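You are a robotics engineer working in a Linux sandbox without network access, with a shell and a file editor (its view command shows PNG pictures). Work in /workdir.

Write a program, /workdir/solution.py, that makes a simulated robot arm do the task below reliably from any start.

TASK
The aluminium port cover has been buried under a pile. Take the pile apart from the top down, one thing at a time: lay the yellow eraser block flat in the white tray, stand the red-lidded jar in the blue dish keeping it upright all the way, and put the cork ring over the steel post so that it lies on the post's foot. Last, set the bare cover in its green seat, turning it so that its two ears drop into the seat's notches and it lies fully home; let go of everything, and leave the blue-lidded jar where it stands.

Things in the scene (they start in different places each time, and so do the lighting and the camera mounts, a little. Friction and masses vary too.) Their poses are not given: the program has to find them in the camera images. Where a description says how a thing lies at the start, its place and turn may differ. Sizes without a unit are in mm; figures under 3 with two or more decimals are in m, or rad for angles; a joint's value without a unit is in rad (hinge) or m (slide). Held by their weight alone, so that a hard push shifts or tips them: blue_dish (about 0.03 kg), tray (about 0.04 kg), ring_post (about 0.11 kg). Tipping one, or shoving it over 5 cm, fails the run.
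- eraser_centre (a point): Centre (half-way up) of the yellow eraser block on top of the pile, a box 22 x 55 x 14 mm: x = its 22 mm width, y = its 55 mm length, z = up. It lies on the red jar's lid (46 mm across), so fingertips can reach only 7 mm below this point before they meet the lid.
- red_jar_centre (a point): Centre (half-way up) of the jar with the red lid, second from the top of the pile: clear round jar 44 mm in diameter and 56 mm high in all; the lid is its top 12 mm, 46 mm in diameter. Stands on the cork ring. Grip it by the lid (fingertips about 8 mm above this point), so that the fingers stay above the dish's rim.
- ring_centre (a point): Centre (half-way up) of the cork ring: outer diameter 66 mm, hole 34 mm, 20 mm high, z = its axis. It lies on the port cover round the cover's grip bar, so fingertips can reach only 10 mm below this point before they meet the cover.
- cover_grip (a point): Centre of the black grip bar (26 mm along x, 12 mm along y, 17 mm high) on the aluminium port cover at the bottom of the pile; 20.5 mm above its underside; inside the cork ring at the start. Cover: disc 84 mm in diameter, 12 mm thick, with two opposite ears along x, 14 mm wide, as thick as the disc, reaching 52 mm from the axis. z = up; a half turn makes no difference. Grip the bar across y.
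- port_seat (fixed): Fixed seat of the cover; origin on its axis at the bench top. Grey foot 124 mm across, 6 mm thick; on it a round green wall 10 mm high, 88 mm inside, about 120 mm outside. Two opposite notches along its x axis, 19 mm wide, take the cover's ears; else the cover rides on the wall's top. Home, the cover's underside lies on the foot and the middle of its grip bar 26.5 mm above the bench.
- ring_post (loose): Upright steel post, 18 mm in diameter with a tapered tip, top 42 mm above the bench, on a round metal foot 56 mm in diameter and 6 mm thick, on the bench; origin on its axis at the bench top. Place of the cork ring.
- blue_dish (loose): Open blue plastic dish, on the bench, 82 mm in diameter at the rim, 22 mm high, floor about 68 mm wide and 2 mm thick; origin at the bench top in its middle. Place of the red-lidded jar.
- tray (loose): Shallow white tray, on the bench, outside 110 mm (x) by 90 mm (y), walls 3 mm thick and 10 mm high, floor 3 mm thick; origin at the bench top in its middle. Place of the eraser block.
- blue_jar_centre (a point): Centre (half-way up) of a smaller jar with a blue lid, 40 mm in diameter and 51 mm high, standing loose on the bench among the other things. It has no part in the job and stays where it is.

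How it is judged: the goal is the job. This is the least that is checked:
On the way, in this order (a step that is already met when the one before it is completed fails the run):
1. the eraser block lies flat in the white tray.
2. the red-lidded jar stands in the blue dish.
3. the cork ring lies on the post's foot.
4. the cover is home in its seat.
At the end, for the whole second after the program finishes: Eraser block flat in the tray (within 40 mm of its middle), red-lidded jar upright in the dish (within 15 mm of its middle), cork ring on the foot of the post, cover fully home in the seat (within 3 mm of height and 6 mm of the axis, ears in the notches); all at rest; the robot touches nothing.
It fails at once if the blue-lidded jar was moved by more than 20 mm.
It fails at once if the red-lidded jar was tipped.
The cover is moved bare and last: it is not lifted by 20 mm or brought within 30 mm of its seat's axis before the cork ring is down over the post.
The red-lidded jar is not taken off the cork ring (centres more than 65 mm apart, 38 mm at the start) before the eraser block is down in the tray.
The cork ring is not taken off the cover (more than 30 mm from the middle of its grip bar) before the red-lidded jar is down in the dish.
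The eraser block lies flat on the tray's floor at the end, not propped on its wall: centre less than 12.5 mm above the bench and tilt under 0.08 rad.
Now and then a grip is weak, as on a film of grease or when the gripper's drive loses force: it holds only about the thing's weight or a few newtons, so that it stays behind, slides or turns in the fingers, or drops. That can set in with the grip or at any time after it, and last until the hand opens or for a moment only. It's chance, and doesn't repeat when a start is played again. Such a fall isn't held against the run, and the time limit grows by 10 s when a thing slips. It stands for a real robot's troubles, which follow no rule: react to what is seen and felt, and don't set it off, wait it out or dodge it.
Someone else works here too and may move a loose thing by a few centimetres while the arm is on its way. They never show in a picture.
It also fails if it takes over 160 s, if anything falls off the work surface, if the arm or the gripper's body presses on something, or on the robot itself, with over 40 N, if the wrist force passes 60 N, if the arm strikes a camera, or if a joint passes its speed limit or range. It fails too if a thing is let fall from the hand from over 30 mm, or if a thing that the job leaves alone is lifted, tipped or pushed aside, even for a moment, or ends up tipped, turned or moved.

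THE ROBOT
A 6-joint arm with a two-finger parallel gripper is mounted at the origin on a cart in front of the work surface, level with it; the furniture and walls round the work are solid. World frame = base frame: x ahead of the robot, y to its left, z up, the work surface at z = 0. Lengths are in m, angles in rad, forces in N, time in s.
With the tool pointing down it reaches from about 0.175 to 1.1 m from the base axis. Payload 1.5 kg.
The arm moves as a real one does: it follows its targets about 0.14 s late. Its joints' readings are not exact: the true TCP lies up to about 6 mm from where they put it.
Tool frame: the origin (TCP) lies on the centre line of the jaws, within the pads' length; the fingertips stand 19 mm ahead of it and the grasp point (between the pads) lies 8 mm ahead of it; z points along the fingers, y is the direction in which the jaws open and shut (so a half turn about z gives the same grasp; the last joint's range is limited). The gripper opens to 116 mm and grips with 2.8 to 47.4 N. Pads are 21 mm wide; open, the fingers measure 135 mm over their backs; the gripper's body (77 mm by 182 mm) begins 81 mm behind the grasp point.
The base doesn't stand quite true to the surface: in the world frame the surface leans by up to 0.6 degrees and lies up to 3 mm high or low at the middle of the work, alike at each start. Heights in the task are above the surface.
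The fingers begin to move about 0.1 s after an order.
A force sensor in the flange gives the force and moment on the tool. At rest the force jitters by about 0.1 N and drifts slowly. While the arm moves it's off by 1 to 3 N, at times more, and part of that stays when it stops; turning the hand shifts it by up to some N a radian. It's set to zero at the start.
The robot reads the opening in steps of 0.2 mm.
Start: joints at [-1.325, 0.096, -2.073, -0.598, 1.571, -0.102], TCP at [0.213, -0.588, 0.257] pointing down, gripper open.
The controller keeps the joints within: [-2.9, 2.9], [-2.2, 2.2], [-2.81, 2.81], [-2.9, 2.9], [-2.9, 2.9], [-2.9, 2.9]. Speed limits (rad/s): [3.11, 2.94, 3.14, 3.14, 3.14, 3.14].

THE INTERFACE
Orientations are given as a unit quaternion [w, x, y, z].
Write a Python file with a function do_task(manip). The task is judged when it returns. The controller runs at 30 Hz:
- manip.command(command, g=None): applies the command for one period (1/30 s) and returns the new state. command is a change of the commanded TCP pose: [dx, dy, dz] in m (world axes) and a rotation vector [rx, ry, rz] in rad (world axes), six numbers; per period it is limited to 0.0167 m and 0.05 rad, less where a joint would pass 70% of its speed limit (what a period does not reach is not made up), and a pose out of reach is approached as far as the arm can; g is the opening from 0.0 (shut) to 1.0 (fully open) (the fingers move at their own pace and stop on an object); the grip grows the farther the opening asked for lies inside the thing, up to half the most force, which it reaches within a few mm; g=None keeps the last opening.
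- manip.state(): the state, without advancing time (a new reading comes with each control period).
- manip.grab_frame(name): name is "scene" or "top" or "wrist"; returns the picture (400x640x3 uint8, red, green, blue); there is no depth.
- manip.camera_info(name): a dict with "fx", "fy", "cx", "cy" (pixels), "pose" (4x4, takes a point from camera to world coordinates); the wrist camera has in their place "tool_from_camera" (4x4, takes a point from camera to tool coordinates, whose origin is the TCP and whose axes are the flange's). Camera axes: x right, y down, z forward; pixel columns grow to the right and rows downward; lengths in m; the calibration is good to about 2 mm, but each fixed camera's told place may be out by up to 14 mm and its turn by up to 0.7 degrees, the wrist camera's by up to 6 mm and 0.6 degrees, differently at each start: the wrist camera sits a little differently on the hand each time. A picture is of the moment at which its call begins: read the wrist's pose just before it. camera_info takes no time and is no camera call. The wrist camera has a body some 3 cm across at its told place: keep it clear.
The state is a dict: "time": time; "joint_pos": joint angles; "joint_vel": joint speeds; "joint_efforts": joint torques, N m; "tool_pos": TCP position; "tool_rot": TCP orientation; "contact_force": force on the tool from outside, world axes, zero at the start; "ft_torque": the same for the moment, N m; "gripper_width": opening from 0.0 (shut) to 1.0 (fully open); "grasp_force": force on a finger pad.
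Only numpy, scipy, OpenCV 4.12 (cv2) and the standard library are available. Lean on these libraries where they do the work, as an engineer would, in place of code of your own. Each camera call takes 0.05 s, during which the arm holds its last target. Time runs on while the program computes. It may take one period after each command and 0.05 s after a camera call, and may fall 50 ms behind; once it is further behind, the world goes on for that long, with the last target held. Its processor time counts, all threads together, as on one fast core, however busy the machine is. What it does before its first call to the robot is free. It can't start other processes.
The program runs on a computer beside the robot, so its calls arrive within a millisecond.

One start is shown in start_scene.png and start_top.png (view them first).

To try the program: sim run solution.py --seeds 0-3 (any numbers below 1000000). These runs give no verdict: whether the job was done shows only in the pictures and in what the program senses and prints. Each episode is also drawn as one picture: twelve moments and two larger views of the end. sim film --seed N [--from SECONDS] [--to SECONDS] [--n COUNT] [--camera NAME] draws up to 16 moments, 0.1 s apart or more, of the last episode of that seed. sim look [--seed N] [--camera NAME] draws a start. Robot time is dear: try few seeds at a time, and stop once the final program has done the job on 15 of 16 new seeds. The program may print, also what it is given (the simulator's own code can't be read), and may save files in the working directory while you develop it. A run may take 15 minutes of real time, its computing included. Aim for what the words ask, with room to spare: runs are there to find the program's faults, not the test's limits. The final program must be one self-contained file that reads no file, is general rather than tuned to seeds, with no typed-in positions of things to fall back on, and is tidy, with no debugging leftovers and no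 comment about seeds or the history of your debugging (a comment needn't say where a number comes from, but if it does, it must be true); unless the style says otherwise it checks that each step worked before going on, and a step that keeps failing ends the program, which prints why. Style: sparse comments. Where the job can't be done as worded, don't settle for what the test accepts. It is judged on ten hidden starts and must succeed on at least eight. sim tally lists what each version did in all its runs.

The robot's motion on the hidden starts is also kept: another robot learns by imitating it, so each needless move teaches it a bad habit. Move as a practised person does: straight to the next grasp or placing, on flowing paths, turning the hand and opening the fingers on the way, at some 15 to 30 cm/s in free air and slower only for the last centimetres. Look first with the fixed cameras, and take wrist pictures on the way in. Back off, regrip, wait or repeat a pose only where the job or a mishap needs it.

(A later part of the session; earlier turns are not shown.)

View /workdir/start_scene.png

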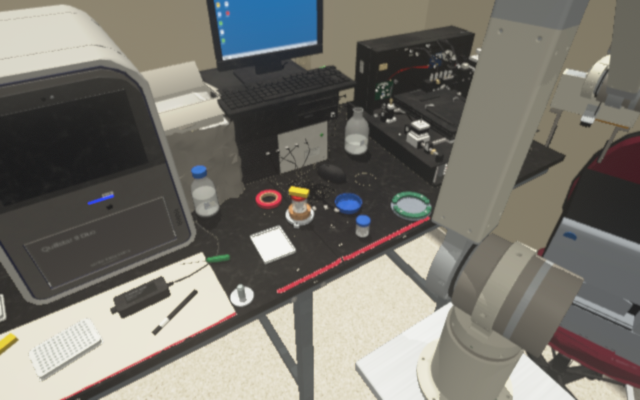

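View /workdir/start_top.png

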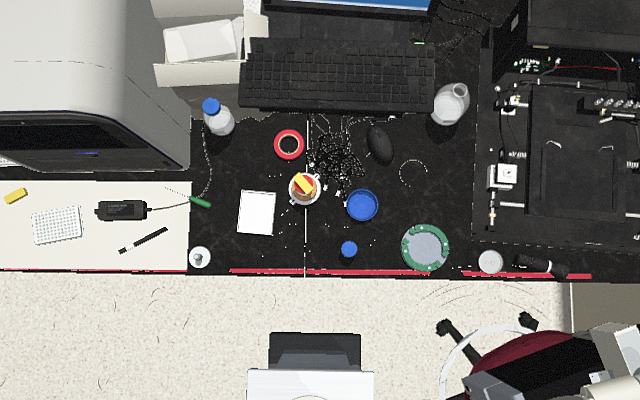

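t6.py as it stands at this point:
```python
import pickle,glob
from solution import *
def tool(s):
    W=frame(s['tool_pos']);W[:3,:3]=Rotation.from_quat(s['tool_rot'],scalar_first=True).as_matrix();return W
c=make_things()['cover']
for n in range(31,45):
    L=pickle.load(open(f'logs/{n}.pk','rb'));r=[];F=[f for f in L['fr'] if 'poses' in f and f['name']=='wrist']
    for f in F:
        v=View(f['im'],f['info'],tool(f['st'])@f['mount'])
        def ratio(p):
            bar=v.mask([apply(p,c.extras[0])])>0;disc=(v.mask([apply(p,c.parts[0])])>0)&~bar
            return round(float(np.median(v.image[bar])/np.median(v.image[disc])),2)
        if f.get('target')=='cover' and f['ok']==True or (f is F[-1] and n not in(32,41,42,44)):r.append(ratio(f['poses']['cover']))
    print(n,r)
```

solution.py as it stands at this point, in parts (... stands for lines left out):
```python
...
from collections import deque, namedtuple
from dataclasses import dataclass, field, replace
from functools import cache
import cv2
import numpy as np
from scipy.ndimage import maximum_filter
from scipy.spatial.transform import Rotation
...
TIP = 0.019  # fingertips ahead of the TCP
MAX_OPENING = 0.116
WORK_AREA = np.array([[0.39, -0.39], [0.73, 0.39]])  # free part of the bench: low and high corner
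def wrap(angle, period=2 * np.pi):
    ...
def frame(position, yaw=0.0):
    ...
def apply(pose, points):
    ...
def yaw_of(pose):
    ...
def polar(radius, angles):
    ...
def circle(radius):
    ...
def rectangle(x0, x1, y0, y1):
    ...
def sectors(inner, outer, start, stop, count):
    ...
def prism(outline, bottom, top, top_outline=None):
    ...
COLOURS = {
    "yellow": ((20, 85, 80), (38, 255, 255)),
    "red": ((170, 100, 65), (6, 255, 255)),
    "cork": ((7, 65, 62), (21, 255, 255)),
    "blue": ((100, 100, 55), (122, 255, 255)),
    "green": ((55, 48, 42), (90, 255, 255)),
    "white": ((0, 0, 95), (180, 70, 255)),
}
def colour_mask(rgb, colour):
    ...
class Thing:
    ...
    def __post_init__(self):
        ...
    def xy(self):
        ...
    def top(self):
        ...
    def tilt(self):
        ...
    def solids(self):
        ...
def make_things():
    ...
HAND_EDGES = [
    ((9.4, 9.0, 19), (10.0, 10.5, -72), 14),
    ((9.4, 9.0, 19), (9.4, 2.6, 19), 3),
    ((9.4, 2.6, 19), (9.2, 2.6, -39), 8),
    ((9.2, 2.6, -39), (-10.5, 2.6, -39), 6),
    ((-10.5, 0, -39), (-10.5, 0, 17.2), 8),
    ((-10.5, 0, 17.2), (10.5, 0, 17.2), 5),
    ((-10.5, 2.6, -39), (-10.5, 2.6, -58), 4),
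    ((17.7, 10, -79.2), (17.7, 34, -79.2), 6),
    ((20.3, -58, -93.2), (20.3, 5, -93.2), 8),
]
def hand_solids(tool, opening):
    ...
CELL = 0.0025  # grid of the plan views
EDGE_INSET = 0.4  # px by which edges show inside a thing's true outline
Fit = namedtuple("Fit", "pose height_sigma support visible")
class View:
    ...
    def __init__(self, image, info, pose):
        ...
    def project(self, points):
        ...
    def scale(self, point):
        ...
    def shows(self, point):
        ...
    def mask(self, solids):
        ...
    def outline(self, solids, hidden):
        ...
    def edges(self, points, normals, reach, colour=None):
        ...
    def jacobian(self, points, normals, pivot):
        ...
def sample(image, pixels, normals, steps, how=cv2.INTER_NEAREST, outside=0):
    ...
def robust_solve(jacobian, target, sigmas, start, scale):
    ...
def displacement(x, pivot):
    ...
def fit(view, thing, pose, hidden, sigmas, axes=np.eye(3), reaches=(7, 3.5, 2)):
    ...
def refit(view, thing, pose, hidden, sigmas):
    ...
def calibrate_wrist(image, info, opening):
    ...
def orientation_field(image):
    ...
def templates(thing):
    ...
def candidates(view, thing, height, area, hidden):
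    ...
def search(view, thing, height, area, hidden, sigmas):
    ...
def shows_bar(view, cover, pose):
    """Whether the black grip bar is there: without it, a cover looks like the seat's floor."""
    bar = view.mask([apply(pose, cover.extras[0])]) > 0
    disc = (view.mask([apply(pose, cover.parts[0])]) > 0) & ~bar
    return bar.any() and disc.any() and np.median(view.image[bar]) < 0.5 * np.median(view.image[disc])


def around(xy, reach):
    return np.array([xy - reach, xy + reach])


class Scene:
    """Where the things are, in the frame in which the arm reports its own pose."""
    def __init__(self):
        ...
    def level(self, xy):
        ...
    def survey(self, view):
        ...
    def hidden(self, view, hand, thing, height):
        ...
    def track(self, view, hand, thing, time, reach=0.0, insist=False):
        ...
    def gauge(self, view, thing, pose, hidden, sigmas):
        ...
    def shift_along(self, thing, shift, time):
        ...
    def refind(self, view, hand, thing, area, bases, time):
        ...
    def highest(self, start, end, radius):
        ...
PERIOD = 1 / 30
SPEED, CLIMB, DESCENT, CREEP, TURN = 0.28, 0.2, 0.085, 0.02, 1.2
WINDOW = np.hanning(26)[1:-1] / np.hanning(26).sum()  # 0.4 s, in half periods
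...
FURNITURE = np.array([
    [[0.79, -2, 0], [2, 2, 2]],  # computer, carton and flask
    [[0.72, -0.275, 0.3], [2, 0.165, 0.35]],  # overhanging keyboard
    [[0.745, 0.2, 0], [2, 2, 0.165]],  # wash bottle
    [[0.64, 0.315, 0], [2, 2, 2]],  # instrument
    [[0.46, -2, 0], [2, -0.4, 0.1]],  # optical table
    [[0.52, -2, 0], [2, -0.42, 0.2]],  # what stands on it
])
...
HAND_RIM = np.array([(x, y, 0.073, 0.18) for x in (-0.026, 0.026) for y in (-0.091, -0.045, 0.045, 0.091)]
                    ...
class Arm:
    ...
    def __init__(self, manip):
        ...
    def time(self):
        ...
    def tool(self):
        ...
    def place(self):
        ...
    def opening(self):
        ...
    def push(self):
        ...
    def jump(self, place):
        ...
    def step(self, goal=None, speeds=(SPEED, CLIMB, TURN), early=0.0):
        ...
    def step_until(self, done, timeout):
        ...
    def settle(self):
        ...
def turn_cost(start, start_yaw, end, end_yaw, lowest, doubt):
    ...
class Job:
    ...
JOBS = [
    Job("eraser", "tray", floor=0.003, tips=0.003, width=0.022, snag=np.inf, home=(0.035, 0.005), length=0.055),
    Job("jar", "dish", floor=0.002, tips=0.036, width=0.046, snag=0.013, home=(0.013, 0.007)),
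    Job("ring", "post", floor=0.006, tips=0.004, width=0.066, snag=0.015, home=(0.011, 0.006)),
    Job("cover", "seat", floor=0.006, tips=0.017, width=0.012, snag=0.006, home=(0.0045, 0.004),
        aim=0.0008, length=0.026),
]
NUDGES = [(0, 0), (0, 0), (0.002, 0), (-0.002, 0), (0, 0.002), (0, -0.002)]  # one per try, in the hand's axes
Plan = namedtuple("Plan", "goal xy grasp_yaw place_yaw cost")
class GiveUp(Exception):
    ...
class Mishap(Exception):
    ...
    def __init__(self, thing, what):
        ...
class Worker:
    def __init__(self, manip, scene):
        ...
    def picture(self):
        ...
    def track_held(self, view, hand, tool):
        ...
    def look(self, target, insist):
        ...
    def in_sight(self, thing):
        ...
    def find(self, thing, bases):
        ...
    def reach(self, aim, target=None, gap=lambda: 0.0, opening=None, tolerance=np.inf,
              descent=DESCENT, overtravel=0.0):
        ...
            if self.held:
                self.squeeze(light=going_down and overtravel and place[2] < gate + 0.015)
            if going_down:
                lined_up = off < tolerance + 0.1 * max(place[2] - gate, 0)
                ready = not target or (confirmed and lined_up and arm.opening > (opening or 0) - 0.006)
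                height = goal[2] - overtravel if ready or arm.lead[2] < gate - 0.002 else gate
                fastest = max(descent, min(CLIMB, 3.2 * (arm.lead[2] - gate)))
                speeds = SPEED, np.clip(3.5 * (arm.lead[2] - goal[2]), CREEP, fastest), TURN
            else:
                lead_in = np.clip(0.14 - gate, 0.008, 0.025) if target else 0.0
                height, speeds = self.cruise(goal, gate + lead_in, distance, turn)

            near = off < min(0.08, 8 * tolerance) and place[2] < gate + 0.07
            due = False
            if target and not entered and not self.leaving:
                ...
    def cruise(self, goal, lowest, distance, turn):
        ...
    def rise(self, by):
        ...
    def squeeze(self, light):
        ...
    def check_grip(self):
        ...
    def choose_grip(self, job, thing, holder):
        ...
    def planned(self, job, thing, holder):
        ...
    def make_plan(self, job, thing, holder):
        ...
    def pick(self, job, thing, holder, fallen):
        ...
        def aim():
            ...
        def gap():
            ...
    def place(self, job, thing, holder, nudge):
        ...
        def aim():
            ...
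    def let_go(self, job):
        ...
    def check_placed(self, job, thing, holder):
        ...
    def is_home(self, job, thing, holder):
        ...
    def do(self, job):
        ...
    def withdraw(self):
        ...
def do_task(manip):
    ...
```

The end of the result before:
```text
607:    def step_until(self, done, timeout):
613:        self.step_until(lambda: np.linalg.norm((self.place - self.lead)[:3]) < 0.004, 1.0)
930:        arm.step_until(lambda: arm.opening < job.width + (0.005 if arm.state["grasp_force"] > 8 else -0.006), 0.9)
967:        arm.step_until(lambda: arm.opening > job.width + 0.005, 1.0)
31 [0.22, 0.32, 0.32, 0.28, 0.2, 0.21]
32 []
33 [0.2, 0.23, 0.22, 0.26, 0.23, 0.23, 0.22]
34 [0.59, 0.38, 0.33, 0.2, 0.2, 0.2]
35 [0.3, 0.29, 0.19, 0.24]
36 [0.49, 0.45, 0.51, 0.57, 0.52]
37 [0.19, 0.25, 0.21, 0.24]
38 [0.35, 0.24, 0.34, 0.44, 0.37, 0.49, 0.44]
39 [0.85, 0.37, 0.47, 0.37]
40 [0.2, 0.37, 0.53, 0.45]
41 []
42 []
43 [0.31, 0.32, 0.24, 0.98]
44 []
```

```bash
cd /workdir && python3 - <<'E'
exec(open('ed.py').read())
between("    bar = view.mask([apply(pose, cover.extras[0])])","def around(",'''    bar = view.mask([apply(pose, cover.extras[0])])
    band = cv2.dilate(bar, None, iterations=5) > bar
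    return bar.any() and np.median(view.image[bar > 0]) < 0.7 * np.median(view.image[band])


''')
save()
s=open('t6.py').read().replace("disc=(v.mask([apply(p,c.parts[0])])>0)&~bar","disc=cv2.dilate(bar.astype('u1'),None,iterations=5)>bar");open('t6.py','w').write(s)
E
python3 t6.py; cat solution.py dev_tail.py inject.py > dev.py; sim run dev.py --seeds 40,41
```

```text
31 [0.21, 0.68, 0.29, 0.26, 0.19, 0.2]
32 []
33 [0.2, 0.24, 0.23, 0.35, 0.27, 0.23, 0.23]
34 [0.64, 0.93, 0.46, 0.2, 0.2, 0.2]
35 [0.3, 0.3, 0.19, 0.24]
36 [0.49, 0.45, 0.52, 0.58, 0.52]
37 [0.19, 0.26, 0.22, 0.28]
38 [0.35, 0.3, 0.4, 0.49, 0.43, 0.47, 0.37]
39 [0.96, 0.38, 0.46, 0.37]
40 [0.2, 0.38, 0.4, 0.46]
41 []
42 []
43 [0.31, 0.32, 0.24, 1.0]
44 []
seed 40: ran (31.86 s, 0.97 s of it while the program computed)
  peaks (forces smoothed over 0.04 s; joint_speed as a share of its limit): {'wrist_N': 13.39, 'joint_speed': 0.54}
  printed:
      inject eraser 5.47 [522. 155. 111.]
    5.8 s: the eraser slipped from the fingers
      found 6.3 eraser [430.9 182.6   6.5] base 3.0 askew False tilt 0.00
      eraser: eraser@4.4:None tray@5.8:EXC eraser@9.6:None tray@11.7:2.3 | rel [ 0.5  1.3 -0.7] tilt 0.000 dyaw -0.869 grip [-0.  -0.2 23.6]
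      jar: jar@14.3:None dish@16.9:-2.7 | rel [ 1.9 -0.7 -1.5] tilt 0.000 dyaw 0.001 grip [-1.4  0.  57.1]
      inject ring 20.49 [504. 142.  83.]
    20.8 s: the ring slipped from the fingers
      found 21.2 ring [480.8 158.9  11.6] base 6.0 askew False tilt 0.00
      inject cover 24.28 [523.  26.  53.]
    24.7 s: the cover slipped from the fingers
      found 25.1 cover [508.2   8.2   5.3] base 0.0 askew False tilt 0.00
      cover: ring@19.2:None post@20.8:EXC cover@23.0:None seat@24.7:EXC cover@27.0:None seat@29.6:0.4 | rel [ 0.3 -0.6  0.2] tilt 0.000 dyaw -0.005 grip [-0.3 -0.3 36.4]
    done
    log 46
seed 41: ran (45.61 s, 2.17 s of it while the program computed)
  peaks (forces smoothed over 0.04 s; joint_speed as a share of its limit): {'wrist_N': 1.58, 'joint_speed': 0.42}; upsets: ['tray was moved 15 mm at 4.7 s']
  printed:
      inject eraser 4.77 [532.  -7. 115.]
    5.1 s: the eraser slipped from the fingers
      found 6.8 eraser [447.9  44.1  14.7] base 3.0 askew False tilt 0.00
    11.4 s: the eraser was not gripped
      found 11.8 eraser [448.1  55.3  13.7] base 3.0 askew False tilt 0.00
    12.3 s: the eraser was not gripped
      found 12.7 eraser [448.1  55.2  14.3] base 3.0 askew False tilt 0.00
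    14.9 s: the eraser is not where it was
      found 26.5 eraser [448.1  54.4  14.7] base 3.0 askew False tilt 0.00
    32.6 s: the eraser is not where it was
      found 44.2 eraser [447.3  55.   11.3] base 3.0 askew False tilt 0.00
    stopped: the eraser cannot be found
    log 45 eraser@3.7:None tray@5.1:EXC -@6.7:None eraser@11.1:None eraser@12.0:None eraser@14.9:EXC -@21.0:None -@26.2:None eraser@32.6:EXC -@38.7:None -@43.9:None
seed 40 drawn, picture: /workdir/pics/film_51_40.png
seed 41 drawn, picture: /workdir/pics/film_51_41.png
2 run
```

```bash
cd /workdir && python3 show.py 45 t 5 28; python3 show.py 45 s 14.8 27 | awk 'NR%12==0';python3 show.py 45 i 5 27
```

View /workdir/m.png

View /workdir/pics/film_51_40.png

```text
6.67 [523.6  21.3 169.8] None None   lev 5.0  ['eraser', 'post']
7.21 [525.4  19.8 169.5] eraser True [447.2  45.8   9.3] 6.3 lev 5.1  ['eraser', 'jar', 'cover', 'dish', 'post']
7.76 [505.7  23.2 145.5] eraser True [445.   50.5   8.4] 6.9 lev 5.8  ['eraser', 'jar', 'cover', 'dish']
8.31 [484.5  31.5 119.3] eraser False [445.   50.5   8.4] 6.9 lev 5.6  ['dish']
8.86 [462.6  41.4  92.8] eraser True [446.2  51.7  10.8] 6.2 lev 5.2  ['eraser', 'dish', 'post']
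9.04 [456.2  44.3  85. ] eraser True [446.1  51.8  10.7] 6.4 lev 5.3  ['eraser', 'ring', 'dish', 'post']
9.41 [449.7  49.3  66.6] eraser False [446.1  51.8  10.7] 6.4 lev 5.3  ['cover', 'tray', 'dish', 'post']
9.76 [446.4  51.6  54.1] eraser False [446.1  51.8  10.7] 6.4 lev 5.3  ['tray', 'dish', 'post']
10.11 [446.2  51.8  52.7] eraser True [446.4  51.9  11.8] 6.5 lev 5.3  ['eraser', 'dish', 'post']
10.46 [446.2  51.8  51.7] eraser True [446.2  51.9  11.5] 6.5 lev 5.3  ['eraser', 'tray', 'dish', 'post']
11.64 [446.9  51.9  34.4] None None   lev 5.3  ['eraser', 'post']
11.85 [446.9  52.2  34.4] eraser True [447.5  55.2  12. ] 6.7 lev 5.2  ['eraser', 'dish', 'post']
12.53 [447.9  55.2  71.2] None None   lev 5.3  ['eraser', 'post']
12.74 [447.6  55.2  70.9] eraser True [447.2  54.9  11.5] 6.6 lev 5.4  ['eraser', 'tray', 'dish', 'post']
13.09 [449.2  55.2  67.8] eraser False [447.2  54.9  11.5] 6.6 lev 5.4  ['tray', 'dish', 'post']
13.44 [448.6  55.2  55.6] eraser True [447.3  55.   11.3] 6.5 lev 5.3  ['eraser', 'tray', 'dish', 'post']
13.79 [449.1  55.2  53.3] eraser False [447.3  55.   11.3] 6.5 lev 5.3  ['tray', 'dish', 'post']
14.14 [448.6  55.2  52.3] eraser False [447.3  55.   11.3] 6.5 lev 5.3  ['tray', 'dish', 'post']
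14.49 [447.   55.3  53.1] eraser False [447.3  55.   11.3] 6.5 lev 5.3  ['tray', 'dish', 'post']
14.84 [446.9  55.2  53.1] eraser False [447.3  55.   11.3] 6.5 lev 5.3  ['tray', 'dish', 'post']
26.16 [500.   55.  297.6] None None   lev 5.4  ['eraser', 'post']
26.70 [497.1  55.  300.8] eraser False [448.1  54.4  14.7] 6.5 lev 5.3  ['jar', 'cover', 'dish', 'post', 'seat']
27.25 [451.5  55.8 206.9] eraser False [448.1  54.4  14.7] 6.5 lev 5.6  ['jar', 'ring', 'cover', 'dish', 'post']
27.72 [451.6  55.8 117.2] eraser True [446.6  54.6  10.7] 6.7 lev 5.2  ['eraser', 'ring', 'cover', 'dish', 'post']
15.37 [446.9  54.6  54.5] [447.   55.1  56.2] [447.3  55.   60. ] [-0.  -1.2 -0.3] 40.0 0.0
15.77 [447.3  54.5  62.4] [447.   55.3  64.2] [447.3  55.   68. ] [ 0.2 -1.5 -0.1] 40.0 0.0
16.17 [447.1  54.5  70.3] [447.   55.4  72.2] [447.3  55.   76. ] [ 0.5 -1.2 -0.2] 40.0 0.0
16.57 [446.6  54.6  77.9] [447.2  55.5  80.2] [447.3  55.   84. ] [ 0.2 -1.2  0.2] 40.0 0.0
16.97 [445.8  54.6  85.3] [447.5  55.6  88.2] [447.3  55.   92. ] [ 0.5 -1.2 -0.4] 40.0 0.0
17.37 [447.1  54.7  93.8] [447.9  55.7  96.2] [447.3  55.  100. ] [-0.4 -1.4  0. ] 40.0 0.0
17.77 [447.8  55.3 102.2] [447.8  55.7 104.2] [447.3  55.  108. ] [-0.  -1.3  0. ] 40.0 0.0
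18.17 [447.8  55.3 110.3] [447.6  55.6 112.2] [447.3  55.  116. ] [ 0.4 -1.2  0. ] 40.0 0.0
18.57 [447.6  55.3 118.3] [447.5  55.4 120.2] [447.3  55.  124. ] [ 0.1 -1.1 -0.4] 40.0 0.0
18.97 [447.5  55.3 126.3] [447.4  55.3 128.2] [447.3  55.  132. ] [ 0.1 -1.  -0.1] 40.0 0.0
19.37 [447.4  55.3 134.3] [447.4  55.2 136.2] [447.3  55.  140. ] [ 0.4 -1.4 -0.3] 40.0 0.0
19.77 [447.4  55.3 142.3] [447.3  55.1 144.2] [447.3  55.  148. ] [ 0.1 -1.  -0.4] 40.0 0.0
20.17 [447.4  54.7 150.3] [447.3  55.  152.2] [447.3  55.  156. ] [ 0.4 -1.2 -0.2] 40.0 0.0
20.57 [447.4  54.6 158.3] [447.3  55.1 160.2] [447.3  55.  164. ] [ 0.7 -1.1 -0.3] 40.0 0.0
20.97 [447.4  54.6 166.3] [447.2  55.3 168.1] [447.3  55.  170. ] [ 0.1 -1.6 -0.1] 40.0 0.0
21.52 [466.3  54.2 186.3] [491.7  55.3 202. ] [500.   55.  210.7] [-0.2 -1.2 -0.4] 40.0 0.0
21.93 [499.2  53.5 212.2] [500.   55.3 214.8] [500.   55.  218.7] [ 0.4 -1.7 -0.4] 40.0 0.0
22.32 [499.9  54.7 220.3] [500.   55.4 222.8] [500.   55.  226.7] [ 0.2 -1.4 -0.3] 40.0 0.0
22.73 [500.1  55.  228.9] [500.   55.4 230.8] [500.   55.  234.7] [ 0.  -1.1 -0.6] 40.0 0.0
23.12 [500.1  55.  236.9] [500.   55.4 238.8] [500.   55.  242.7] [-0.1 -1.7 -0.4] 40.0 0.0
23.52 [500.1  55.  244.9] [500.   55.4 246.8] [500.   55.  250.7] [ 0.1 -1.2 -0.9] 40.0 0.0
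23.93 [500.  55. 253.] [499.9  55.4 254.8] [500.   55.  258.7] [ 0.1 -1.1 -0.2] 40.0 0.0
24.32 [500.   55.  260.9] [499.9  55.4 262.8] [500.   55.  266.7] [ 0.2 -1.1  0.1] 40.0 0.0
24.73 [500.  55. 269.] [499.9  55.4 270.8] [500.   55.  274.7] [-0.  -0.9 -0.5] 40.0 0.0
25.12 [500.  55. 277.] [499.9  55.4 278.8] [500.   55.  282.7] [ 0.  -1.2 -0. ] 40.0 0.0
25.52 [500.   55.  284.9] [499.9  55.3 286.8] [500.   55.  290.7] [ 0.4 -0.8 -0. ] 40.0 0.0
25.93 [500.   55.  292.9] [499.9  55.3 294.8] [500.   55.  298.7] [ 0.1 -1.1 -0.2] 40.0 0.0
26.63 [499.9  55.  301.1] [487.4  55.2 291. ] [448.1  54.4 256.7] [ 0.6 -1.1 -0.3] 37.3 0.0
```

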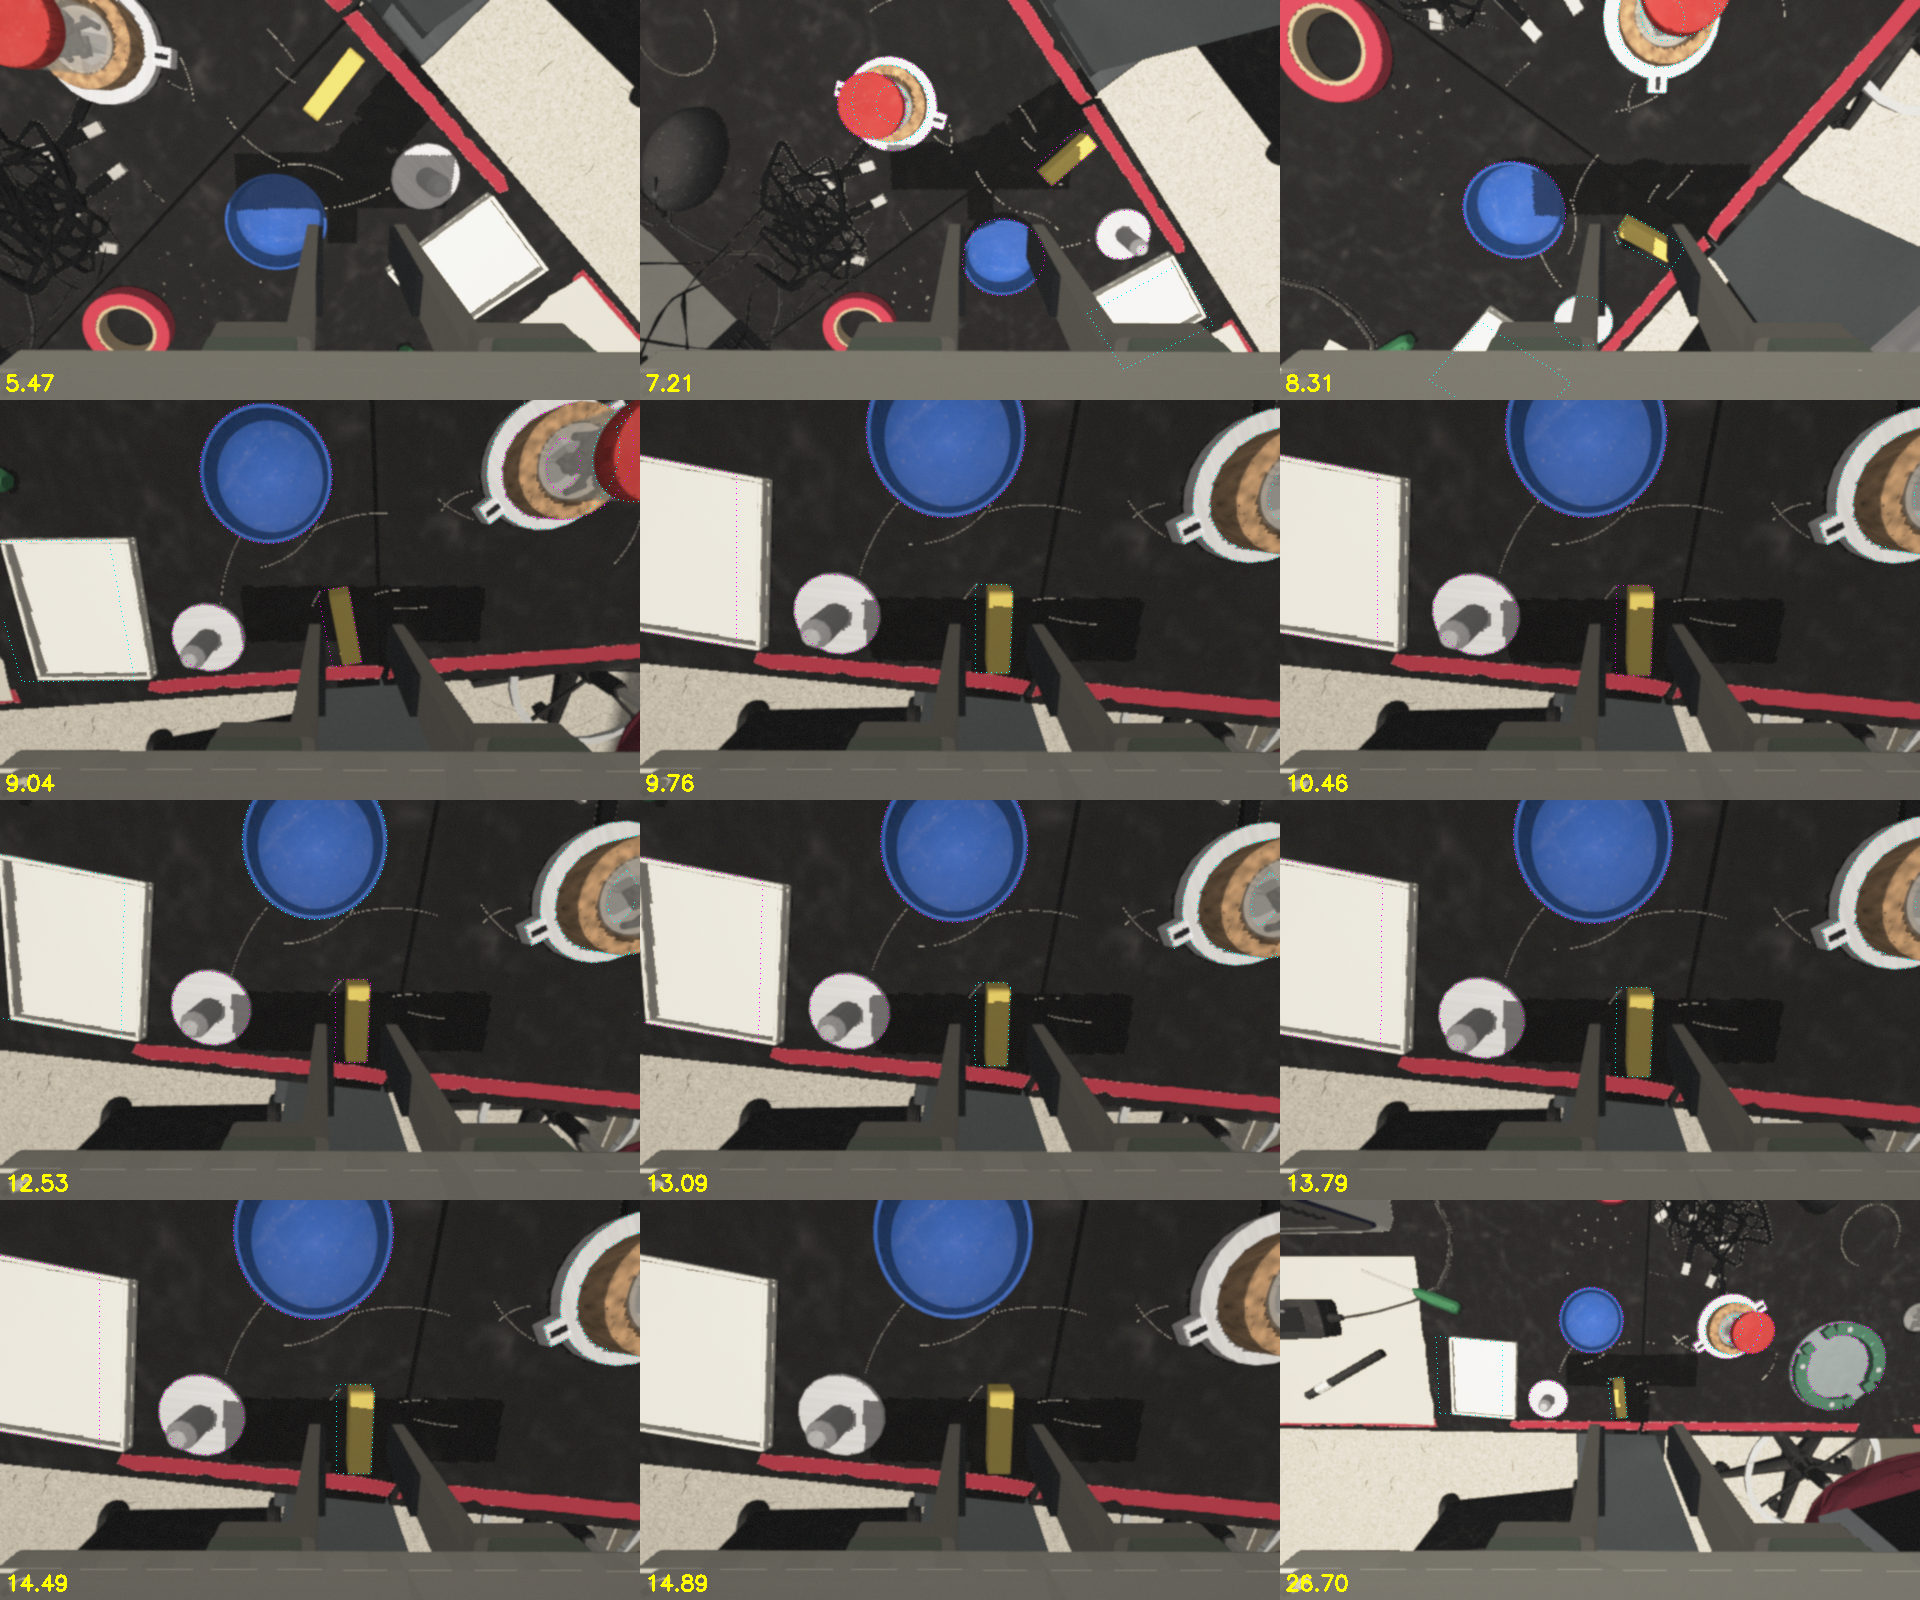

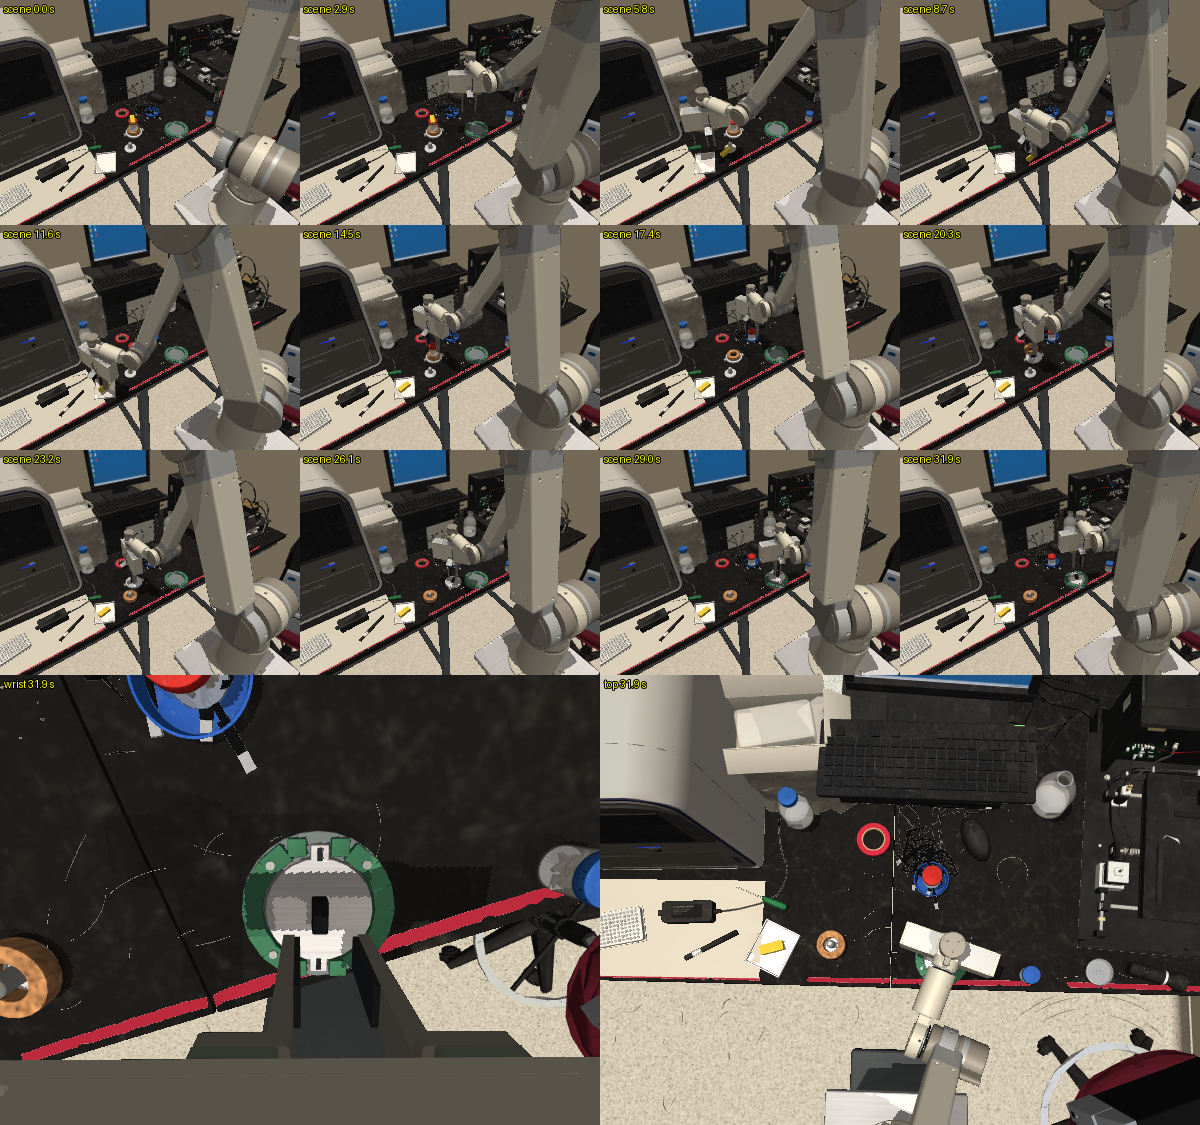

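```bash
cd /workdir && python3 - <<'E'
exec(open('ed.py').read())
rep('''                speeds = SPEED, np.clip(3.5 * (arm.lead[2] - goal[2]), CREEP, fastest), TURN
''','''                sinking = np.clip(3.5 * (arm.lead[2] - goal[2]), CREEP, fastest)
                speeds = SPEED, sinking if height < arm.lead[2] else CLIMB, TURN
''')
save()
E
python3 clear.py | (head -4; tail -1); python3 -m pyflakes solution.py 2>&1 | head; awk 'length>120{print FILENAME": "FNR": "length}' solution.py; sed -n '/^def turn_cost/,$p' solution.py
```

```text
189 (-2.3, 'kb', 3.3, [0.637, 0.151, 0.151, -0.064]) 24.7 3.0 0.7 [0.022, 0.046, 0.066, 0.026]
111 (5.0, 'opt', 15.9, [0.457, -0.35, 0.022, -2.749]) 24.2 6.5 2.75 [0.055, 0.046, 0.066, 0.012]
6 (5.1, 'kb', 3.4, [0.629, 0.125, 0.126, -1.217]) 24.1 1.6 1.31 [0.022, 0.046, 0.066, 0.012]
19 (5.1, 'opt', 16.9, [0.434, -0.358, 0.022, -2.196]) 23.3 2.8 2.5 [0.022, 0.046, 0.066, 0.012]
def turn_cost(start, start_yaw, end, end_yaw, lowest, doubt):
    """How awkward a move of the TCP is that ends by going down to a lowest height.

    It counts the turn, the depth in the furniture (grown by doubt) and the last joint's range.
    """
    start_yaw, end_yaw = np.broadcast_arrays(start_yaw, end_yaw)
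    shares = np.linspace(0.1, 1, 13)
    yaws = start_yaw[..., None] + shares * (end_yaw - start_yaw)[..., None]
    way = start + shares[:, None] * (end - start)
    rim = (way[:, :2] @ [[1], [1j]]) + np.exp(1j * yaws)[..., None] * (HAND_RIM[:, :2] @ [1, 1j])
    bottoms = np.r_[way[:-1, 2], lowest][:, None] + HAND_RIM[:, 2]
    tops = np.maximum(way[:, 2:], end[2]) + HAND_RIM[:, 3]
    depth = np.zeros(yaws.shape)
    for low, high in FURNITURE:
        if np.linalg.norm((way - np.clip(way, low, high))[:, :2], axis=1).min() < 0.11 + doubt:
            inside = np.minimum(rim.real - low[0], np.minimum(rim.imag - low[1], high[1] - rim.imag)) + doubt
            depth = np.maximum(depth, (inside * ((tops > low[2]) & (bottoms < high[2]))).max(-1))
    joint = np.abs(np.arctan2(end[1], end[0]) - 0.12 - end_yaw)
    return np.abs(end_yaw - start_yaw) + 200 * (depth.max(-1) + depth[..., -1]) + 100 * (joint > 2.75)


# ---------------------------------------------------------------- the job

@dataclass
class Job:
    thing: str
    holder: str
    floor: float  # where the thing's underside comes to rest
    tips: float  # the fingertips above that underside
    width: float  # between the pads
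    snag: float  # a touch higher than this over the floor is on the holder's rim
    home: tuple  # side and height error allowed at rest
    aim: float = np.inf  # side error allowed when going in
    length: float = None  # between the pads, if gripped by its ends
    turn: float = 0.0  # of the hand against the thing


JOBS = [
    Job("eraser", "tray", floor=0.003, tips=0.003, width=0.022, snag=np.inf, home=(0.035, 0.005), length=0.055),
    Job("jar", "dish", floor=0.002, tips=0.036, width=0.046, snag=0.013, home=(0.013, 0.007)),
    Job("ring", "post", floor=0.006, tips=0.004, width=0.066, snag=0.015, home=(0.011, 0.006)),
    Job("cover", "seat", floor=0.006, tips=0.017, width=0.012, snag=0.006, home=(0.0045, 0.004),
        aim=0.0008, length=0.026),
]
NUDGES = [(0, 0), (0, 0), (0.002, 0), (-0.002, 0), (0, 0.002), (0, -0.002)]  # one per try, in the hand's axes

Plan = namedtuple("Plan", "goal xy grasp_yaw place_yaw cost")


class GiveUp(Exception):
    pass


class Mishap(Exception):
    """Something went wrong that calls for a fresh look at a thing."""

    def __init__(self, thing, what):
        super().__init__(f"the {thing.name} {what}")
        self.thing = thing


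class Worker:
    def __init__(self, manip, scene):
        self.manip, self.scene, self.arm = manip, scene, Arm(manip)
        self.held = self.grip = self.grip_width = self.last_felt = None
        self.looked_at = -np.inf
        self.plan, self.blocked = None, []
        self.leaving = None  # the fingers stay as they are until their tips are above this height
        self.wrist = manip.camera_info("wrist")
        top = manip.camera_info("top")
        missing = scene.survey(View(manip.grab_frame("top"), top, np.array(top["pose"])))
        if missing:
            raise GiveUp("not found from above: " + ", ".join(missing))
        self.mount, support = calibrate_wrist(manip.grab_frame("wrist"), self.wrist, self.arm.opening)
        if support < 0.5:
            raise GiveUp("the wrist camera does not show the fingers clearly")

    # -- seeing

    def picture(self):
        self.arm.state = self.manip.state()
        tool, self.looked_at = self.arm.tool, self.arm.time
        view = View(self.manip.grab_frame("wrist"), self.wrist, tool @ self.mount)
        hand = hand_solids(tool, self.arm.opening)
        if self.held:
            self.track_held(view, hand, tool)
            hand += self.held.solids()
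        return view, hand

    def track_held(self, view, hand, tool):
        thing = self.held
        thing.pose = tool @ self.grip
        hidden = view.mask(hand + thing.solids()[len(thing.parts):] * thing.dark_middle)
        axes = tool[:3, :3]
        found = fit(view, thing, thing.pose, hidden, [0.002, 0.0005, 0.001, 0, 0, 0.01 * thing.oblong], axes, (4, 2))
        if found.support < 0.8:  # it may have slid down or swung between the pads
            loose = fit(view, thing, thing.pose, hidden, [0.005, 0.0005, 0.008, 0, 0.3, 0], axes, (12, 7, 3.5, 2))
            lowest = [apply(one.pose, thing.corners)[:, 2].min() for one in (loose, found)]
            if loose.support > found.support + 0.1 and lowest[0] < lowest[1] + 0.002:
                found = loose
        if found.support > 0.6:
            thing.pose, self.grip = found.pose, np.linalg.inv(tool) @ found.pose

    def look(self, target, insist):
        view, hand = self.picture()
        seen = self.in_sight(target) and self.scene.track(view, hand, target, self.looked_at, 0.07, insist)
        for thing in self.scene.things.values():
            if thing is not target and not thing.held and view.shows(thing.pose[:3, 3]):
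                self.scene.track(view, hand, thing, self.looked_at)
        return seen

    def in_sight(self, thing):
        x, y, z = apply(np.linalg.inv(self.arm.tool @ self.mount), thing.pose[:3, 3] + [0, 0, thing.face])
        return abs(x) < 0.85 * z and abs(y) < 0.5 * z

    def find(self, thing, bases):
        """Look for a thing from here, then from higher up, then over the whole work area."""
        xy, yaw = thing.xy.copy(), self.arm.lead[3]
        back = xy - polar(0.06, [yaw])[0] * (self.held is not None)
        for height, area in ((None, around(xy, 0.09)), (0.17, around(xy, 0.14)), (0.3, WORK_AREA)):
            if height:
                spot = back if height < 0.2 else np.array([0.5, np.clip(xy[1], -0.1, 0.1)])
                yaws = np.array([yaw]) if height < 0.2 else np.linspace(-0.6, 0.6, 5)
                yaw = yaws[np.argmin(np.abs(yaws - yaw))]
                self.reach(lambda: np.r_[spot, height, yaw])
            self.arm.settle()
            view, hand = self.picture()
            if self.scene.refind(view, hand, thing, area, bases, self.looked_at):
                for other in self.scene.things.values():  # a fall may have knocked the neighbours
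                    if not other.held and 0.02 < np.linalg.norm(other.xy - thing.xy) < 0.11 and self.in_sight(other):
                        self.scene.track(view, hand, other, self.looked_at, 0.03)
                return
        raise GiveUp(f"the {thing.name} cannot be found")

    # -- moving

    def reach(self, aim, target=None, gap=lambda: 0.0, opening=None, tolerance=np.inf,
              descent=DESCENT, overtravel=0.0):
        """Go over everything to aim(), watching a target; the last gap() only once it is seen from close by.

        Returns the height over the goal at which a touch ended the way down, or None without a touch.
        """
        arm, start = self.arm, self.arm.time
        confirmed = sighted = was_near = going_down = False
        misses = 0
        while arm.time < start + 12:
            self.check_grip()
            goal, place = aim(), arm.place
            gate, off = goal[2] + gap(), np.hypot(*(goal - place)[:2])
            if self.leaving and place[2] - TIP > self.leaving:
                self.leaving = None
            if opening and not self.leaving:
                arm.asked = opening
            way = goal - arm.lead
            distance, turn = np.hypot(*way[:2]), abs(way[3])
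            if going_down and (distance > 0.008 or turn > 0.1):
                arm.jump(arm.sent)
            going_down = distance < (0.008 if going_down else 0.002) and turn < (0.1 if going_down else 0.02)
            entered = going_down and place[2] < gate - 0.003
            if self.held:
                self.squeeze(light=going_down and overtravel and place[2] < gate + 0.015)
            if going_down:
                lined_up = off < tolerance + 0.1 * max(place[2] - gate, 0)
                ready = not target or (confirmed and lined_up and arm.opening > (opening or 0) - 0.006)
                height = goal[2] - overtravel if ready or arm.lead[2] < gate - 0.002 else gate
                fastest = max(descent, min(CLIMB, 3.2 * (arm.lead[2] - gate)))
                sinking = np.clip(3.5 * (arm.lead[2] - goal[2]), CREEP, fastest)
                speeds = SPEED, sinking if height < arm.lead[2] else CLIMB, TURN
            else:
                lead_in = np.clip(0.14 - gate, 0.008, 0.025) if target else 0.0
                height, speeds = self.cruise(goal, gate + lead_in, distance, turn)

            near = off < min(0.08, 8 * tolerance) and place[2] < gate + 0.07
            due = False
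            if target and not entered and not self.leaving:
                if near:
                    wait = 0.3 if was_near else 0.15
                else:
                    wait = 0.5 if off < 0.25 and self.in_sight(target) else 0.8 if self.held else np.inf
                due = arm.time - self.looked_at > wait
            arm.step(np.r_[goal[:2], height, goal[3]], speeds, early=PERIOD * due)

            place = arm.place
            if entered and arm.push[2] > 2.5:
                arm.jump(np.r_[arm.lead[:2], place[2] + 0.0005, arm.lead[3]])
                return place[2] - goal[2]
            if np.linalg.norm(arm.push) > 15:
                self.blocked.append(place)
                arm.jump(place + [0, 0, 0.003, 0])
                self.rise(0.04)
                if target is None:
                    raise GiveUp("the arm ran into something")
                raise Mishap(target, "could not be reached: the hand met something")
            if going_down and off < 0.005 and abs(place[2] - goal[2] + overtravel) < 0.0025:
                return None
            if due:
                seen = self.look(target, insist=target.name == "cover" and not sighted)
                sighted, was_near, confirmed = sighted or seen, near, seen and near
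                misses = (misses + 1) * (near and not seen)
                if misses > 3:
                    raise Mishap(target, "is not where it was")
                if not seen and going_down and arm.lead[2] < gate:
                    arm.jump(np.r_[arm.lead[:2], max(gate, arm.sent[2]), arm.lead[3]])
        raise GiveUp("the arm does not get to its goal")

    def cruise(self, goal, lowest, distance, turn):
        """The height and speeds on the way: up before across, and all to arrive together."""
        arm = self.arm
        here, z = arm.lead[:2], arm.lead[2]
        hang = max(TIP, arm.place[2] - apply(arm.tool @ self.grip, self.held.corners)[:, 2].min()
                   if self.held else 0) + 0.02
        radius = max(arm.opening / 2 + 0.012, self.held.radius if self.held else 0) + 0.025
        ahead = here + (goal[:2] - here) * min(1, 0.06 / (distance + 1e-9))
        height = max(lowest, self.scene.highest(here, goal[:2], radius) + hang)
        clear = np.clip((z - self.scene.highest(here, ahead, radius) - hang) / 0.008 + 1, 0, 1)
        duration = max(distance / SPEED, turn / TURN, PERIOD)
        upright = min(CLIMB, (z - height) / duration) if z > height else CLIMB
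        return height, (clear * distance / duration, upright, clear * turn / duration)

    def rise(self, by):
        arm = self.arm
        goal = arm.lead + [0, 0, by, 0]
        while arm.lead[2] < goal[2] - 1e-4:
            arm.step(goal)

    def squeeze(self, light):
        """A firm grip for carrying; a light one for setting down, so that the pads give at the touch."""
        arm = self.arm
        if not light:
            arm.asked = self.grip_width - 0.01
        elif arm.asked < self.grip_width - 0.005 and arm.state["grasp_force"] > 15:
            arm.asked = arm.opening - 0.0002

    def check_grip(self):
        if self.held:
            self.held.pose = self.arm.tool @ self.grip
            if self.arm.state["grasp_force"] > 0.5:
                self.last_felt = self.held.pose
            if self.arm.opening < self.grip_width - 0.005:
                self.arm.jump(self.arm.sent)
                self.held.pose = self.last_felt
                raise Mishap(self.held, "slipped from the fingers")

    # -- the steps

    def choose_grip(self, job, thing, holder):
        """The usual grip, or one by the ends where the furniture leaves the hand no room for that."""
        if job.length is None:
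            return job
        by_ends = replace(job, width=job.length, turn=np.pi / 2)
        usual, other = (self.make_plan(one, thing, holder).cost for one in (job, by_ends))
        return by_ends if other < usual - 3.5 else job

    def planned(self, job, thing, holder):
        """The plan for this move, made anew if its goal has shifted."""
        goal = holder if self.held else thing
        if self.plan is None or self.plan.goal is not goal or np.linalg.norm(self.plan.xy - goal.xy) > 0.008:
            self.plan = self.make_plan(job, thing, holder)
        return self.plan

    def make_plan(self, job, thing, holder):
        """The hand's yaws at the grasp and at the placing that need the least turning and have room."""
        scene, here, yaw = self.scene, self.arm.lead[:3], self.arm.lead[3]
        turns, halves = np.arange(-14, 15) * np.pi / 12, np.arange(-2, 3) * np.pi + job.turn
        hang, doubt = job.tips + TIP, 0.015 * (thing.seen_at < 0)
        if self.held:
            grasps, cost = np.array([yaw]), np.zeros(1)
        else:
            grasps = yaw_of(thing.pose) + halves if thing.oblong else yaw + turns
            cost = turn_cost(here, yaw, np.r_[thing.xy, thing.top + 0.045], grasps, thing.base + hang, doubt)
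        places = yaw_of(holder.pose) + halves if job.thing == "cover" else grasps[:, None] + turns
        grasps, places = np.broadcast_arrays(grasps[:, None], places)
        lifted = np.r_[thing.xy, max(thing.base, holder.top) + 0.02 + hang]
        over = np.r_[holder.xy, max(holder.top + 0.035 + hang, thing.base + 0.045)]  # coming and going
        cost = cost[:, None] + 1.05 * turn_cost(lifted, grasps, over, places, job.floor + hang, 0.0)

        span = job.width / 2 + 0.018
        for xy, yaws in ((thing.xy, grasps), (holder.xy, places)):
            fingers = span * np.stack([-np.sin(yaws), np.cos(yaws)], -1)
            for other in scene.things.values():
                if np.linalg.norm(other.xy - xy) > 0.03 and other is not thing:
                    room = np.minimum(*(np.linalg.norm(xy + s * fingers - other.xy, axis=-1) for s in (1, -1)))
                    cost += 60 * np.maximum(other.radius + 0.015 - room, 0)
            for spot in self.blocked:
                cost += 10 * (np.linalg.norm(spot[:2] - xy) < 0.05) * (np.abs(wrap(yaws - spot[3], np.pi)) < 0.6)
        if job.holder == "tray":  # the fingers open between its long walls
            cost += 200 * np.maximum(span * np.abs(np.cos(places - yaw_of(holder.pose))) - 0.03, 0)
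        if job.holder == "post":  # the ring hides a post that comes up from behind the hand
            bearing = np.arctan2(*(holder.xy - thing.xy)[::-1])
            cost += 3 * np.maximum(-np.cos(places - bearing) - 0.2, 0)
        best, goal = np.unravel_index(cost.argmin(), cost.shape), holder if self.held else thing
        return Plan(goal, goal.xy.copy(), grasps[best], places[best], cost[best])

    def pick(self, job, thing, holder, fallen):
        """Grip the thing; one that has fallen among the others is approached narrow and slow."""
        arm = self.arm

        def aim():
            yaw = self.planned(job, thing, holder).grasp_yaw
            turn = wrap(yaw_of(thing.pose) + job.turn - yaw, np.pi) * thing.oblong
            x, y, z = apply(thing.pose, np.array([0, 0, job.tips]))
            return np.array([x, y, z + TIP, yaw + turn])

        def gap():
            top = self.scene.highest(thing.xy, thing.xy, job.width / 2 + 0.02) if fallen else thing.top
            return top + 0.008 + TIP - aim()[2]

        short = self.reach(aim, thing, gap, opening=job.width + (0.014 if fallen else 0.024),
                           tolerance=0.002 if fallen else np.inf, descent=0.03 if fallen else DESCENT)
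        if short is not None:
            if arm.place[2] - TIP > thing.top - 0.007:
                self.rise(0.04)
                raise Mishap(thing, "is in the way of the fingers")
            self.rise(0.002)
        arm.asked = job.width - 0.01
        arm.step_until(lambda: arm.opening < job.width + (0.005 if arm.state["grasp_force"] > 8 else -0.006), 0.9)
        if abs(arm.opening - job.width) > 0.005:
            raise Mishap(thing, "was not gripped")
        self.grip = np.linalg.inv(arm.tool) @ thing.pose
        self.grip[1, 3] = 0
        self.held, self.grip_width, self.last_felt, thing.held = thing, arm.opening, thing.pose, True
        self.looked_at = arm.time - 0.2

    def place(self, job, thing, holder, nudge):
        arm = self.arm

        def aim():
            yaw = self.planned(job, thing, holder).place_yaw
            carried = np.diag([1.0, -1, -1, 1]) @ self.grip
            turn = wrap(yaw_of(holder.pose) - yaw_of(carried) - yaw, np.pi) * (job.thing == "cover")
            hand = frame((0, 0, 0), yaw + turn)
            xy = holder.xy - (hand @ carried)[:2, 3] + hand[:2, :2] @ nudge
            z = holder.pose[2, 3] + job.floor - apply(carried, thing.corners)[:, 2].min()
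            return np.r_[xy, z, yaw + turn]

        gap = holder.corners[:, 2].max() - job.floor + 0.008
        short = self.reach(aim, holder, lambda: gap, tolerance=job.aim, overtravel=0.007)
        if short is not None and short > job.snag:
            self.rise(gap - short + 0.01)
            raise Mishap(holder, f"does not take the {thing.name}")
        thing.pose = arm.tool @ self.grip
        thing.pose = frame((*thing.xy, holder.pose[2, 3] + job.floor), yaw_of(thing.pose))
        thing.base, thing.askew = job.floor, False
        self.let_go(job)
        self.rise(0.03)
        self.check_placed(job, thing, holder)

    def let_go(self, job):
        arm = self.arm
        if self.held:
            self.held.held, self.held = False, None
        arm.asked = job.width + 0.018
        arm.step_until(lambda: arm.opening > job.width + 0.005, 1.0)

    def check_placed(self, job, thing, holder):
        view, hand = self.picture()
        self.scene.track(view, hand, holder, self.looked_at, 0.06 * (holder.name in ("tray", "dish")))
        found = refit(view, thing, thing.pose, self.scene.hidden(view, hand, thing, thing.pose[2, 3]),
                      [0.005, 0.005, 0.008, 0, 0, 0.1 * thing.oblong])
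        if found.support < 0.5:
            raise Mishap(thing, "does not lie as it was set down")
        thing.pose = found.pose
        if not self.is_home(job, thing, holder):
            raise Mishap(thing, f"is not home in the {holder.name}")

    def is_home(self, job, thing, holder):
        inside = apply(np.linalg.inv(holder.pose) @ thing.pose, thing.corners)[:, :2]
        if holder.name == "tray" and (np.abs(inside) > [0.051, 0.041]).any():
            return False
        x, y, z = thing.pose[:3, 3] - holder.pose[:3, 3]
        return np.hypot(x, y) < job.home[0] and z - job.floor < job.home[1] and thing.tilt < 0.08

    def do(self, job):
        thing, holder = self.scene.things[job.thing], self.scene.things[job.holder]
        bases, piled_at = {0.0, thing.base, job.floor}, thing.xy.copy()
        usual, missed = job, None
        for nudge in NUDGES:
            try:
                if missed is holder:
                    self.find(holder, [0.0])
                elif missed is thing:
                    self.let_go(job)
                    self.find(thing, bases)
                    if self.is_home(job, thing, holder):
                        break
                if not self.held:
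                    job = self.choose_grip(usual, thing, holder)
                    self.pick(job, thing, holder, missed is thing and np.linalg.norm(thing.xy - piled_at) > 0.02)
                self.place(job, thing, holder, nudge)
                break
            except Mishap as mishap:
                print(f"{self.arm.time:.1f} s: {mishap}")
                missed, self.plan = mishap.thing, None
        else:
            raise GiveUp(f"the {thing.name} does not get to the {holder.name} in {len(NUDGES)} tries")
        self.leaving = thing.top + 0.005

    def withdraw(self):
        self.rise(0.04)
        self.arm.settle()


def do_task(manip):
    scene = Scene()
    try:
        worker = Worker(manip, scene)
        for job in JOBS:
            worker.do(job)
        worker.withdraw()
    except GiveUp as reason:
        print("stopped:", reason)
    else:
        print("done")
```

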